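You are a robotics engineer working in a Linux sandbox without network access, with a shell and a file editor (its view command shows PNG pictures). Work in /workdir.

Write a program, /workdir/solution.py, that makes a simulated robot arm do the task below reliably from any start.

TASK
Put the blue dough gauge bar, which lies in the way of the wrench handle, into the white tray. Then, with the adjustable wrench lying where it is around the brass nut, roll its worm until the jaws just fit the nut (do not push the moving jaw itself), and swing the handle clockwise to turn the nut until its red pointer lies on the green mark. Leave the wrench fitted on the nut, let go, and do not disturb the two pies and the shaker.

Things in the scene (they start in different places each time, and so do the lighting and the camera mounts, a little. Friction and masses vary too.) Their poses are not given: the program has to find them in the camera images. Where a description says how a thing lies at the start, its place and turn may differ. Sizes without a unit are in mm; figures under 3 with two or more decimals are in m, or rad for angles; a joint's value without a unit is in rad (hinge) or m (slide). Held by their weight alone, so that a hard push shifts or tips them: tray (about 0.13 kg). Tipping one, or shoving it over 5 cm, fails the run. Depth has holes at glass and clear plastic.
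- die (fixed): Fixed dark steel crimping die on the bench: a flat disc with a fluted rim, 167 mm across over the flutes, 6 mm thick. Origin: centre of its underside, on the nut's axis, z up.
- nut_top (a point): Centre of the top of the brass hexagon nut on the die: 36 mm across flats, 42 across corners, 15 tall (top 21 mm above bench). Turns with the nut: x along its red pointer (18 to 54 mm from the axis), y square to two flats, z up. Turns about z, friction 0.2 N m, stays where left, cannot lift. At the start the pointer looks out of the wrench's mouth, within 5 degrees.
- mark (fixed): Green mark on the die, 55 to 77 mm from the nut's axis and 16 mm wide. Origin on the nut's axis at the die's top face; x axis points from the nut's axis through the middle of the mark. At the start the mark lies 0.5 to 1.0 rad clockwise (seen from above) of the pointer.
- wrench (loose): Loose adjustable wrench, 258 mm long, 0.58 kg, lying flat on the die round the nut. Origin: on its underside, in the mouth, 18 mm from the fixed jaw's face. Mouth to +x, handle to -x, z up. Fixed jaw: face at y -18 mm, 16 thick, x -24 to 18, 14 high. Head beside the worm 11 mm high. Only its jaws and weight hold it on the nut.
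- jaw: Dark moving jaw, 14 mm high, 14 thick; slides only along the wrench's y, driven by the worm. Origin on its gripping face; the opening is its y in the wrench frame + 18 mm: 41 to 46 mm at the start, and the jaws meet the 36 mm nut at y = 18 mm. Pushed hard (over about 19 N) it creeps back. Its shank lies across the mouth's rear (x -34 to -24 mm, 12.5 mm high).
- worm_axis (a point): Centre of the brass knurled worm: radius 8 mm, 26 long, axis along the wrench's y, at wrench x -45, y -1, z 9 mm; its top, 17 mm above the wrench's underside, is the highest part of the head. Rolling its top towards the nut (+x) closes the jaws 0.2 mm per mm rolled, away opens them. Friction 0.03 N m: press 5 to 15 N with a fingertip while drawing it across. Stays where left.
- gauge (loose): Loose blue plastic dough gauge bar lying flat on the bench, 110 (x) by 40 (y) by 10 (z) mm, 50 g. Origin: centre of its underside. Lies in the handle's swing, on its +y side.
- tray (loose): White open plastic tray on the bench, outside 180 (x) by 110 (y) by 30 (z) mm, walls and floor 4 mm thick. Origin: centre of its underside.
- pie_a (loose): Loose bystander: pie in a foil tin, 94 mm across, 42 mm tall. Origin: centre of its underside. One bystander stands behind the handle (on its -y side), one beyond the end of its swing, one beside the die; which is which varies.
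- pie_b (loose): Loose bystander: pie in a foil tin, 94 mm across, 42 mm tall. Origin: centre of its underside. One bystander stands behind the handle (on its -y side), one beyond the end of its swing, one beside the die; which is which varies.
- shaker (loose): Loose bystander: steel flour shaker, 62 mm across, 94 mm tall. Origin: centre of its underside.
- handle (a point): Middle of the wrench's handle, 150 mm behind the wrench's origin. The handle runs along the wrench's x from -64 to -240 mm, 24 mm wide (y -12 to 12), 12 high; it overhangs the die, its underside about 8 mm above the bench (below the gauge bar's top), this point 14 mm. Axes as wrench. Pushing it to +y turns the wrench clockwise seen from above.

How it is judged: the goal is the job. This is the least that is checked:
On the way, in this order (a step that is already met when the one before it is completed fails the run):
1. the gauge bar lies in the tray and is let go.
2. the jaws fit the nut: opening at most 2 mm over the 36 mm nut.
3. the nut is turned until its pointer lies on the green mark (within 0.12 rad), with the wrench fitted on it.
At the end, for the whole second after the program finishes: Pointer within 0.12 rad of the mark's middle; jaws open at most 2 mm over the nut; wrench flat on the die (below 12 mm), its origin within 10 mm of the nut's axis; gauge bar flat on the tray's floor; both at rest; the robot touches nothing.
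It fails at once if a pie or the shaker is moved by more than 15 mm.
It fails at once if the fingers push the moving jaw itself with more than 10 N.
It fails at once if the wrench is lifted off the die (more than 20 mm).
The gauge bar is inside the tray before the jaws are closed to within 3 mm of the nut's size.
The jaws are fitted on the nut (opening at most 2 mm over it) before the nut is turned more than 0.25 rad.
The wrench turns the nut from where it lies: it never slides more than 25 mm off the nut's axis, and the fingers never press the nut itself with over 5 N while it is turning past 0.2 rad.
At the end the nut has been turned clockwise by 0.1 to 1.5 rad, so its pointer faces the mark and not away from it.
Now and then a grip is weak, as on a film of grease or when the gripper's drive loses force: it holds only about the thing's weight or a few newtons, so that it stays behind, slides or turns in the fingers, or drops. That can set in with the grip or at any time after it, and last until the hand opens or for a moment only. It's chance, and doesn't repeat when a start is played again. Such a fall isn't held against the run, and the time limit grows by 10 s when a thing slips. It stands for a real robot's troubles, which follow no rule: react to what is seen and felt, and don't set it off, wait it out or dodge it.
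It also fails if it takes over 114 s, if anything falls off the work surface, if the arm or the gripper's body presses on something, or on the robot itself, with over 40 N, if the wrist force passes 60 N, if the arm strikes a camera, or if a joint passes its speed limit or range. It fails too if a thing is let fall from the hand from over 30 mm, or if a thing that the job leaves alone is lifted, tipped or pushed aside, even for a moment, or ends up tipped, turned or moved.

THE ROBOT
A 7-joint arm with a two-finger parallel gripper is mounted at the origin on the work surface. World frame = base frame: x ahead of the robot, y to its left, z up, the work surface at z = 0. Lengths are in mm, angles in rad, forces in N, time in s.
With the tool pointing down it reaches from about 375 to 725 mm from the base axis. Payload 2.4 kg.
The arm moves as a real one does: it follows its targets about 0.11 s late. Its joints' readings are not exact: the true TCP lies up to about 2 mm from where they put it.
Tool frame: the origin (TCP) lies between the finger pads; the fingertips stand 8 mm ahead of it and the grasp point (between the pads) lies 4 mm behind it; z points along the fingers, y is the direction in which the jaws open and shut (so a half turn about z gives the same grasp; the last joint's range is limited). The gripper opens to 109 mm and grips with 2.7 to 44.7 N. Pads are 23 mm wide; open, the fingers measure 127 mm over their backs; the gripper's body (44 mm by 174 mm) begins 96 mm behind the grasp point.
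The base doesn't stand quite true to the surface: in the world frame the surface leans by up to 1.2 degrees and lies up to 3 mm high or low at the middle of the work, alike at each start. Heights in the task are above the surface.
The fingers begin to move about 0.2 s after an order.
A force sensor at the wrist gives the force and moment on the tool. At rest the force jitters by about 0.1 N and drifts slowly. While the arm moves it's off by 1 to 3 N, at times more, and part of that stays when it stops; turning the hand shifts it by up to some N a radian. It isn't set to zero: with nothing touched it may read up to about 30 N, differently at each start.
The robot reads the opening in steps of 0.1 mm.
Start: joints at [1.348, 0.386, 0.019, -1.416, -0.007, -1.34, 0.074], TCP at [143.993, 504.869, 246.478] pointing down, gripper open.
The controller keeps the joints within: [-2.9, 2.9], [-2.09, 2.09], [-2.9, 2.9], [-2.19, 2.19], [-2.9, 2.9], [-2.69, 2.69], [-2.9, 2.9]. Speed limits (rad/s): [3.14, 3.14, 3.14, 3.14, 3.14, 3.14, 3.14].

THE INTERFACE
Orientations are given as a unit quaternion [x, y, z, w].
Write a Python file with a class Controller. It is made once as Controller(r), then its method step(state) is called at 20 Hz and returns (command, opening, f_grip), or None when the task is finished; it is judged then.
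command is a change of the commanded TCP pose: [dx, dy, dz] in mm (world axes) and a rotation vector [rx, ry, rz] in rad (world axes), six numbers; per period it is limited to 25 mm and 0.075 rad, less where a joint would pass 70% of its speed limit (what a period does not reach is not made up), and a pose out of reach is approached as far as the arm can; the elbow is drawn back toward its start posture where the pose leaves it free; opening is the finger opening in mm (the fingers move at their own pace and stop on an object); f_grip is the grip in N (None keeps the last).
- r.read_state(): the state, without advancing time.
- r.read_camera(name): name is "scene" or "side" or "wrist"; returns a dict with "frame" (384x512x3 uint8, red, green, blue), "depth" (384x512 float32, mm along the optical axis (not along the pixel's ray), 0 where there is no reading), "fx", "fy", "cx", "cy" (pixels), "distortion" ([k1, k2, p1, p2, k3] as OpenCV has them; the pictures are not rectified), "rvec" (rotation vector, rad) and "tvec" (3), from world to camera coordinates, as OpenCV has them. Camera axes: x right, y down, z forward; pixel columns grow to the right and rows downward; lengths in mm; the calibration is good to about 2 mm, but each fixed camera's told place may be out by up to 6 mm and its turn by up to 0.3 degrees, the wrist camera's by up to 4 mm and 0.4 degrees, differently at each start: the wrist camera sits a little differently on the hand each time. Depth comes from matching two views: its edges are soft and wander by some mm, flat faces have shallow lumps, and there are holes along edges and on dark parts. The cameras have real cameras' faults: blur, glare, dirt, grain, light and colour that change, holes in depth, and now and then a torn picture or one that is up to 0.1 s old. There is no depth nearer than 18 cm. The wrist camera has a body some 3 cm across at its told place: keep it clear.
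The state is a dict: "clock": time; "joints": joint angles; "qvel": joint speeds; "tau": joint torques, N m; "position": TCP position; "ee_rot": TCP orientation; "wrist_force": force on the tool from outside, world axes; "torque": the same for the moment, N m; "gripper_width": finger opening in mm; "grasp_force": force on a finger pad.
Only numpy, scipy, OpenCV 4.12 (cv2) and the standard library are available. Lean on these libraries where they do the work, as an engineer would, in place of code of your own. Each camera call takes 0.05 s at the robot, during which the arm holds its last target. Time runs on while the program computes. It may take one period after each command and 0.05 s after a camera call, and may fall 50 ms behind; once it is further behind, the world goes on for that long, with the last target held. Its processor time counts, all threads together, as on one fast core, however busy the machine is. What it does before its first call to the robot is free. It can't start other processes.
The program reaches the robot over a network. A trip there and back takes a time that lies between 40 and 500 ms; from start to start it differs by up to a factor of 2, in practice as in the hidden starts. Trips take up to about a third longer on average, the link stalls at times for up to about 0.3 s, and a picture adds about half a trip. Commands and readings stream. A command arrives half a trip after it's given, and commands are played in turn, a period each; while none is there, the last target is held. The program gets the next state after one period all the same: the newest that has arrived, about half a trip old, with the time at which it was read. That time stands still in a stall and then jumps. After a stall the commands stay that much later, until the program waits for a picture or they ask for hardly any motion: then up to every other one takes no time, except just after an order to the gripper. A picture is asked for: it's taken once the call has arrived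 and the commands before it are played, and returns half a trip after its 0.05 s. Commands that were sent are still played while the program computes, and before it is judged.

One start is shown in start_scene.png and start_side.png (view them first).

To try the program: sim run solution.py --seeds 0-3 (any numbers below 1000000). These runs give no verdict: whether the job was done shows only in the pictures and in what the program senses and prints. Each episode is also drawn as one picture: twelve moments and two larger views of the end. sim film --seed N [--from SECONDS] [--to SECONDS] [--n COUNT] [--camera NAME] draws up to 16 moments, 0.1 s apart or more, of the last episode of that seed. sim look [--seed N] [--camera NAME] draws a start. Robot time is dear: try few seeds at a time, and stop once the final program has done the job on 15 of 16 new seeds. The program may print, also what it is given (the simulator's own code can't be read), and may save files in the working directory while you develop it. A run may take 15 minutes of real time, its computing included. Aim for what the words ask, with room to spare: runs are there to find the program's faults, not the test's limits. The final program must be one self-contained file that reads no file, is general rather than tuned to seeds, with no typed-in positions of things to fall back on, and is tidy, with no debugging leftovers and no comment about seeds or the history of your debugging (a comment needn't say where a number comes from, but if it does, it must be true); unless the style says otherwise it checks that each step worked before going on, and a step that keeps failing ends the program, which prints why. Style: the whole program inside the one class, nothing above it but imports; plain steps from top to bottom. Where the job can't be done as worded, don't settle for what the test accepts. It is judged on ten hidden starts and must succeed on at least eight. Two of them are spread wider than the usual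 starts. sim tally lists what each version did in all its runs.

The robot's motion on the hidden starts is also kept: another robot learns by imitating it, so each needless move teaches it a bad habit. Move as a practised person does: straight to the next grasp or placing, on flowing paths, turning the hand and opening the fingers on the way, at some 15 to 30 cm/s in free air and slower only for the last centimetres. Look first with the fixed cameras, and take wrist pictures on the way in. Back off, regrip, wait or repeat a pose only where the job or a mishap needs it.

View /workdir/start_scene.png

View /workdir/start_side.png

```bash
cd /workdir; ls -la; sim --help; sim run --help; sim film --help; sim look --help; nproc; python3 -c "import cv2,scipy,numpy;print(cv2.__version__,scipy.__version__,numpy.__version__)"; python3 -c "import matplotlib"
```

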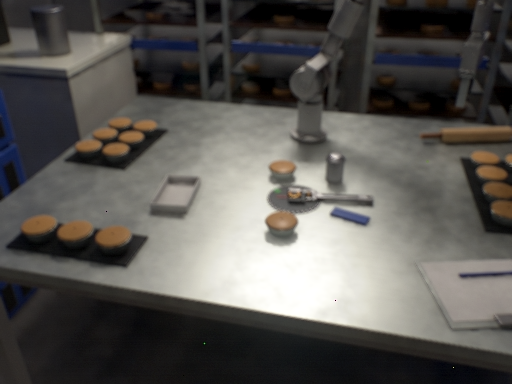

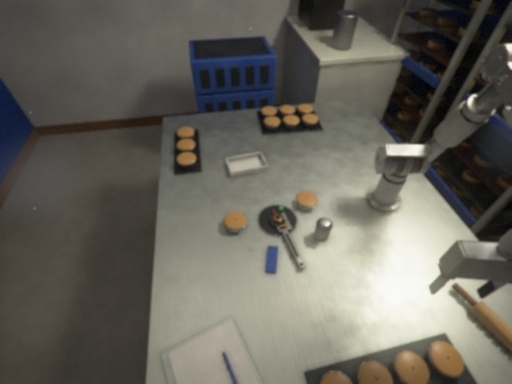

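```text
total 468
drwxr-xr-x  3 agent agent   4096 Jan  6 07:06 .
drwxr-xr-x 23 root  root    4096 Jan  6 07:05 ..
drwxr-xr-x  2 agent agent   4096 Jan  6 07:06 pics
-rw-r--r--  1 agent agent 225998 Jan  1  1970 start_scene.png
-rw-r--r--  1 agent agent 233493 Jan  1  1970 start_side.png
usage: sim [-h] {run,look,film,tally} ...

positional arguments:
  {run,look,film,tally}

options:
  -h, --help            show this help message and exit
usage: sim run [-h] [--seeds SEEDS] [--film] program

positional arguments:
  program

options:
  -h, --help     show this help message and exit
  --seeds SEEDS
  --film
usage: sim film [-h] [--seed SEED] [--from START] [--to STOP] [--n N]
                [--camera CAMERA]

options:
  -h, --help       show this help message and exit
  --seed SEED
  --from START
  --to STOP
  --n N
  --camera CAMERA
usage: sim look [-h] [--seed SEED] [--camera CAMERA]

options:
  -h, --help       show this help message and exit
  --seed SEED
  --camera CAMERA
4
4.12.0 1.16.1 2.3.5
Traceback (most recent call last):
  File "<string>", line 1, in <module>
    import matplotlib
ModuleNotFoundError: No module named 'matplotlib'
```

```bash
cd /workdir; mkdir -p data dev; cat > dev/cap0.py <<'E'
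import numpy as np, pickle, os, time
class Controller:
    def __init__(s,r):
        s.r=r
        d={}
        d['st']=r.read_state()
        for n in ['scene','side','wrist']:
            d[n]=r.read_camera(n)
            print(n, r.read_state()['clock'])
        print(d['st'])
        for n in ['scene','side','wrist']: print({k:v for k,v in d[n].items() if k not in('frame','depth')})
        k=len(os.listdir('/workdir/data'))
        pickle.dump(d,open(f'/workdir/data/s{k}.pkl','wb'))
    def step(s,st): return None
E
sim run dev/cap0.py --seeds 0-0; ls data pics; sim tally
```

```text
seed 0: ran (3.2 s)
  peaks (forces smoothed over 0.04 s; joint_speed as a share of its limit): {'wrist_N': 0.04, 'joint_speed': 0.0}
  printed:
    scene 0.425
    side 1.075
    wrist 1.7167
    {'clock': 0.0, 'joints': array([ 1.34562369,  0.38572973,  0.02198054, -1.41637503, -0.00466286,
           -1.33778402,  0.07535002]), 'qvel': array([-2.23723103e-03, -8.36436483e-04, -1.70933127e-03,  3.76740343e-04,
            1.76586405e-05,  2.97368783e-03,  2.78026816e-04]), 'tau': array([ 3.05484936e-01, -2.44458683e+01, -9.51153310e-01,  1.03666719e+01,
           -3.95426354e-01, -4.31689186e-02,  1.44007236e-02]), 'position': array([143.15988252, 505.81863426, 246.24296264]), 'ee_rot': array([ 7.98585281e-01,  6.01878114e-01, -5.57768492e-04, -1.99327166e-03]), 'wrist_force': array([  6.47775037,  12.66581282, -21.22898757]), 'torque': array([ 0.31946416, -0.39855462, -0.14182855]), 'grasp_force': 0.0, 'gripper_width': 108.905}
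    {'fx': 493.3333333333333, 'fy': 493.3333333333333, 'cx': 255.5, 'cy': 191.5, 'distortion': array([0., 0., 0., 0., 0.]), 'rvec': array([ 1.43933569,  1.84305546, -0.98200301]), 'tvec': array([ 189.0837335 , -247.66596923, 1900.3346421 ])}
    {'fx': 280.25600000000003, 'fy': 280.25600000000003, 'cx': 260.108, 'cy': 199.564, 'distortion': array([0., 0., 0., 0., 0.]), 'rvec': array([ 0.2067871 ,  2.88082518, -1.09835669]), 'tvec': array([ 568.05015291,   27.96855096, 1175.79473654])}
    {'fx': 390.99733333333336, 'fy': 390.99733333333336, 'cx': 261.19599999999997, 'cy': 191.90533333333332, 'distortion': array([0., 0., 0., 0., 0.]), 'rvec': array([-2.84341303,  0.39985939,  0.060435  ]), 'tvec': array([  8.9966207 , 470.89749212, 563.90396615])}
1 run
data:
s0.pkl

pics:
version 1, dev/cap0.py: 1 runs, on seeds 0; peak wrist force 0 N, highest fall 0 mm, largest shift of a thing to be left alone 0 mm
The program as it stands hasn't run.
```

```bash
cd /workdir; cat > dev/u.py <<'E'
import numpy as np, cv2, pickle
from scipy.spatial.transform import Rotation as R
np.set_printoptions(precision=2,suppress=True,linewidth=150)
def load(f): return pickle.load(open(f,'rb'))
def pose(c):
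    Rm=R.from_rotvec(np.ravel(c['rvec'])).as_matrix(); return Rm.T, -Rm.T@np.ravel(c['tvec'])
def cloud(c):
    Rm,p=pose(c); v,u=np.mgrid[:384,:512]
    ray=np.stack([(u-c['cx'])/c['fx'],(v-c['cy'])/c['fy'],np.ones_like(u)],-1)
    P=(ray*c['depth'][...,None])@Rm.T+p; P[c['depth']<=0]=np.nan; return P
def hmap(c,lo=-10,hi=50):
    z=cloud(c)[...,2]; im=cv2.applyColorMap(np.clip(np.nan_to_num((z-lo)/(hi-lo))*255,0,255).astype('u1'),cv2.COLORMAP_TURBO); im[np.isnan(z)]=0; return im
def ortho(c,z=5,x=(250,850),y=(-450,450),s=1.0):
    X,Y=np.meshgrid(np.arange(x[0],x[1],1/s),np.arange(y[0],y[1],1/s),indexing='ij')
    Rm,p=pose(c); Q=(np.stack([X,Y,X*0+z],-1)-p)@Rm
    return cv2.remap(c['frame'][...,::-1].copy(),(Q[...,0]/Q[...,2]*c['fx']+c['cx']).astype('f4'),(Q[...,1]/Q[...,2]*c['fy']+c['cy']).astype('f4'),cv2.INTER_CUBIC)
E
cd dev; python3 -c "
from u import *
d=load('../data/s0.pkl')
rows=[]
for n in ['scene','side','wrist']:
    print(n,pose(d[n])); rows.append(np.hstack([d[n]['frame'][...,::-1],hmap(d[n])]))
cv2.imwrite('../pics/a.png',cv2.resize(np.vstack(rows),None,fx=1.4,fy=1.4))
Rt=R.from_quat(d['st']['ee_rot']).as_matrix(); Rc,p=pose(d['wrist'])
print(Rt, Rt.T@Rc, Rt.T@(p-d['st']['position']))
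cv2.imwrite('../pics/b.png',np.vstack([ortho(d['scene']),ortho(d['side'])]))
"; cd ..; for i in 1 2 3 4 5 6; do sim look --seed $i --camera side; done; ls pics
```

View /workdir/pics/a.png

View /workdir/pics/b.png

```text
scene (array([[-0.24,  0.53, -0.81],
       [ 0.97,  0.14, -0.19],
       [ 0.01, -0.84, -0.55]]), array([1722.72,  211.62,  834.17]))
side (array([[-0.99,  0.11, -0.1 ],
       [ 0.14,  0.74, -0.66],
       [ 0.  , -0.67, -0.75]]), array([671.63, 672.82, 895.65]))
wrist (array([[ 0.96, -0.27, -0.08],
       [-0.28, -0.93, -0.26],
       [-0.  ,  0.27, -0.96]]), array([160.17, 583.89, 416.22]))
[[ 0.28  0.96 -0.  ]
 [ 0.96 -0.28  0.  ]
 [ 0.   -0.   -1.  ]] [[-0.   -0.96 -0.27]
 [ 1.   -0.   -0.  ]
 [-0.   -0.27  0.96]] [  79.99   -5.81 -169.83]
picture: /workdir/pics/look_1.png
picture: /workdir/pics/look_2.png
picture: /workdir/pics/look_3.png
picture: /workdir/pics/look_4.png
picture: /workdir/pics/look_5.png
picture: /workdir/pics/look_6.png
a.png
b.png
look_1.png
look_2.png
look_3.png
look_4.png
look_5.png
look_6.png
```

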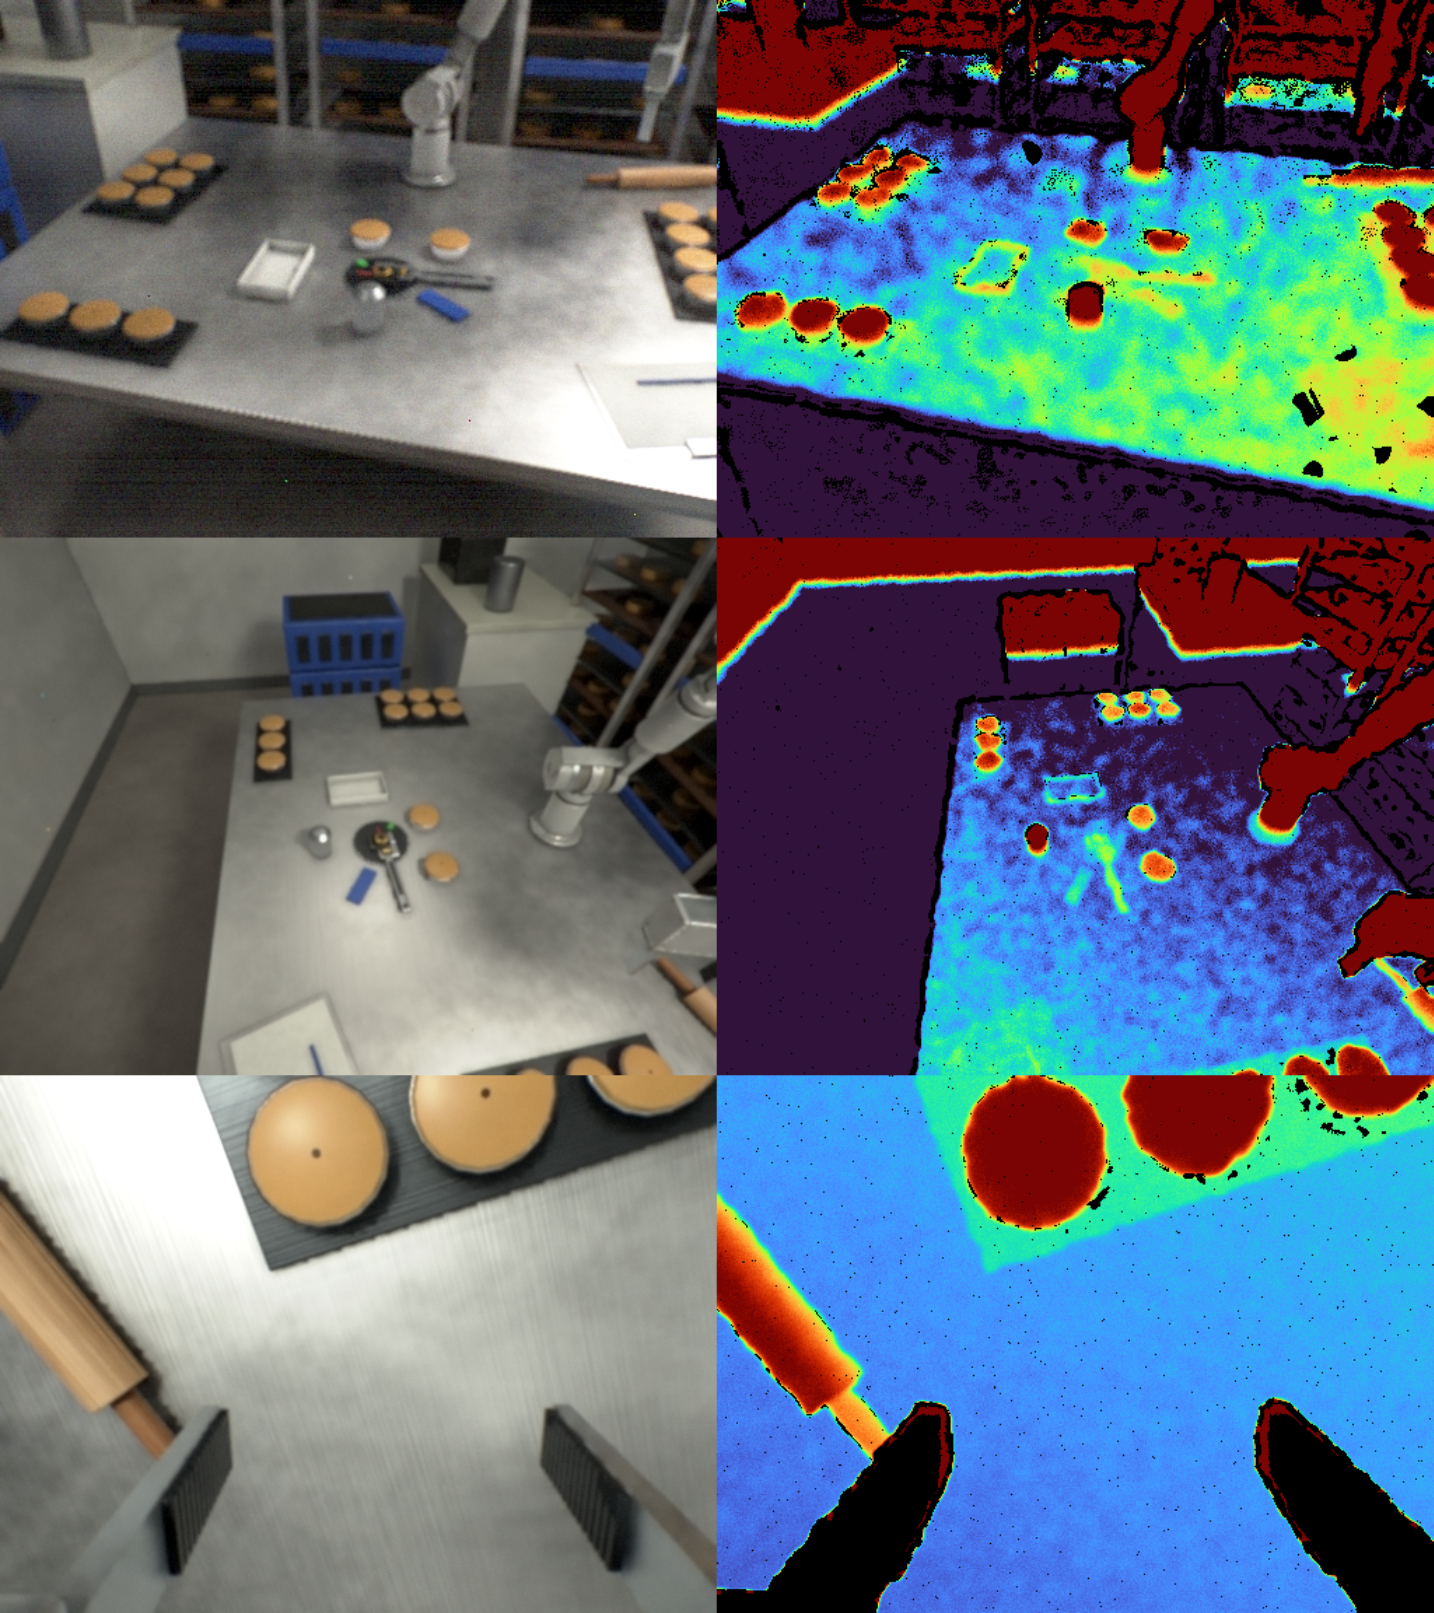

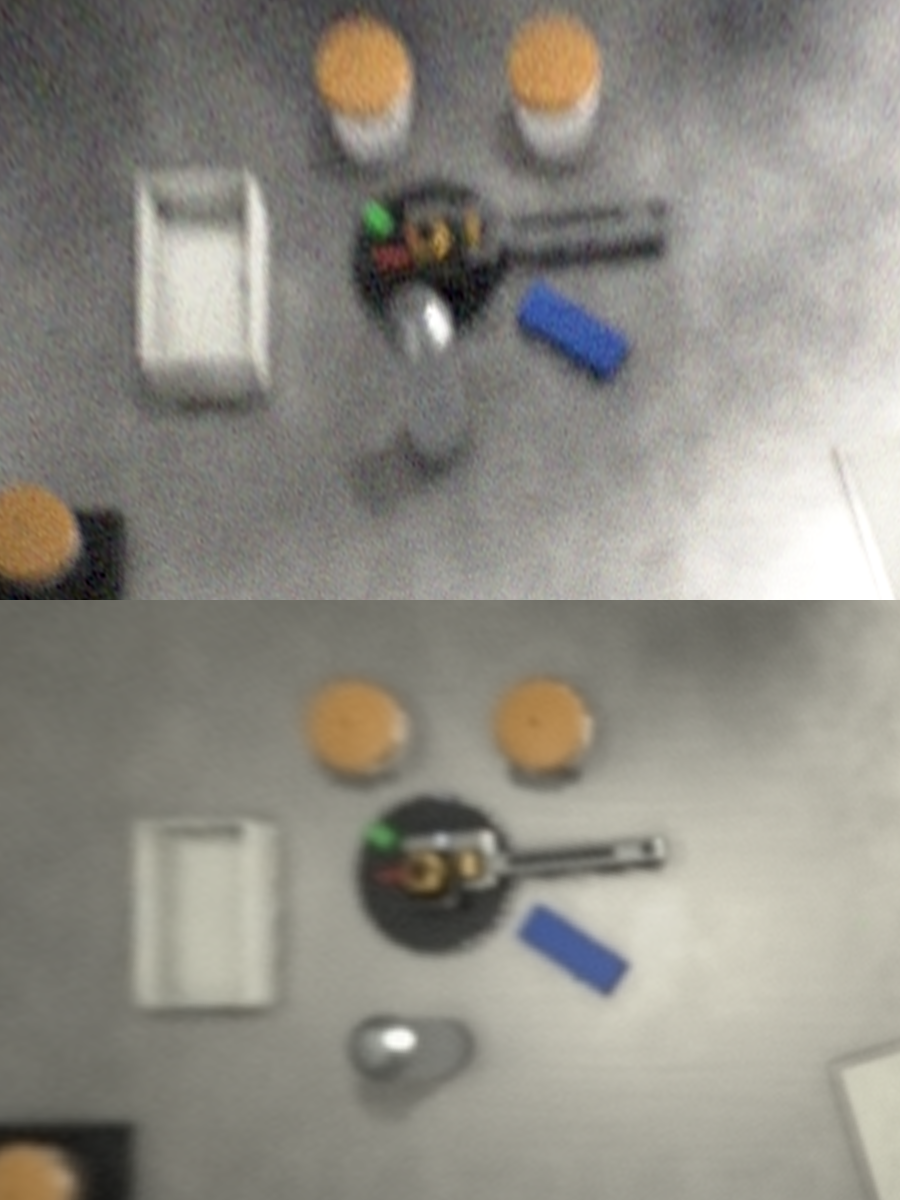

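```bash
cd /workdir; for i in 7 8 9 10 11 12; do sim look --seed $i --camera side >/dev/null; done; python3 -c "
import cv2,numpy as np
L=[cv2.imread(f'pics/look_{i}.png') for i in range(1,13)]; print(L[0].shape)
L=[cv2.resize(l,(512,384)) for l in L]
cv2.imwrite('pics/a.png',np.vstack([np.hstack(L[i:i+3]) for i in range(0,12,3)]))"
```

View /workdir/pics/a.png

```text
(384, 512, 3)
```

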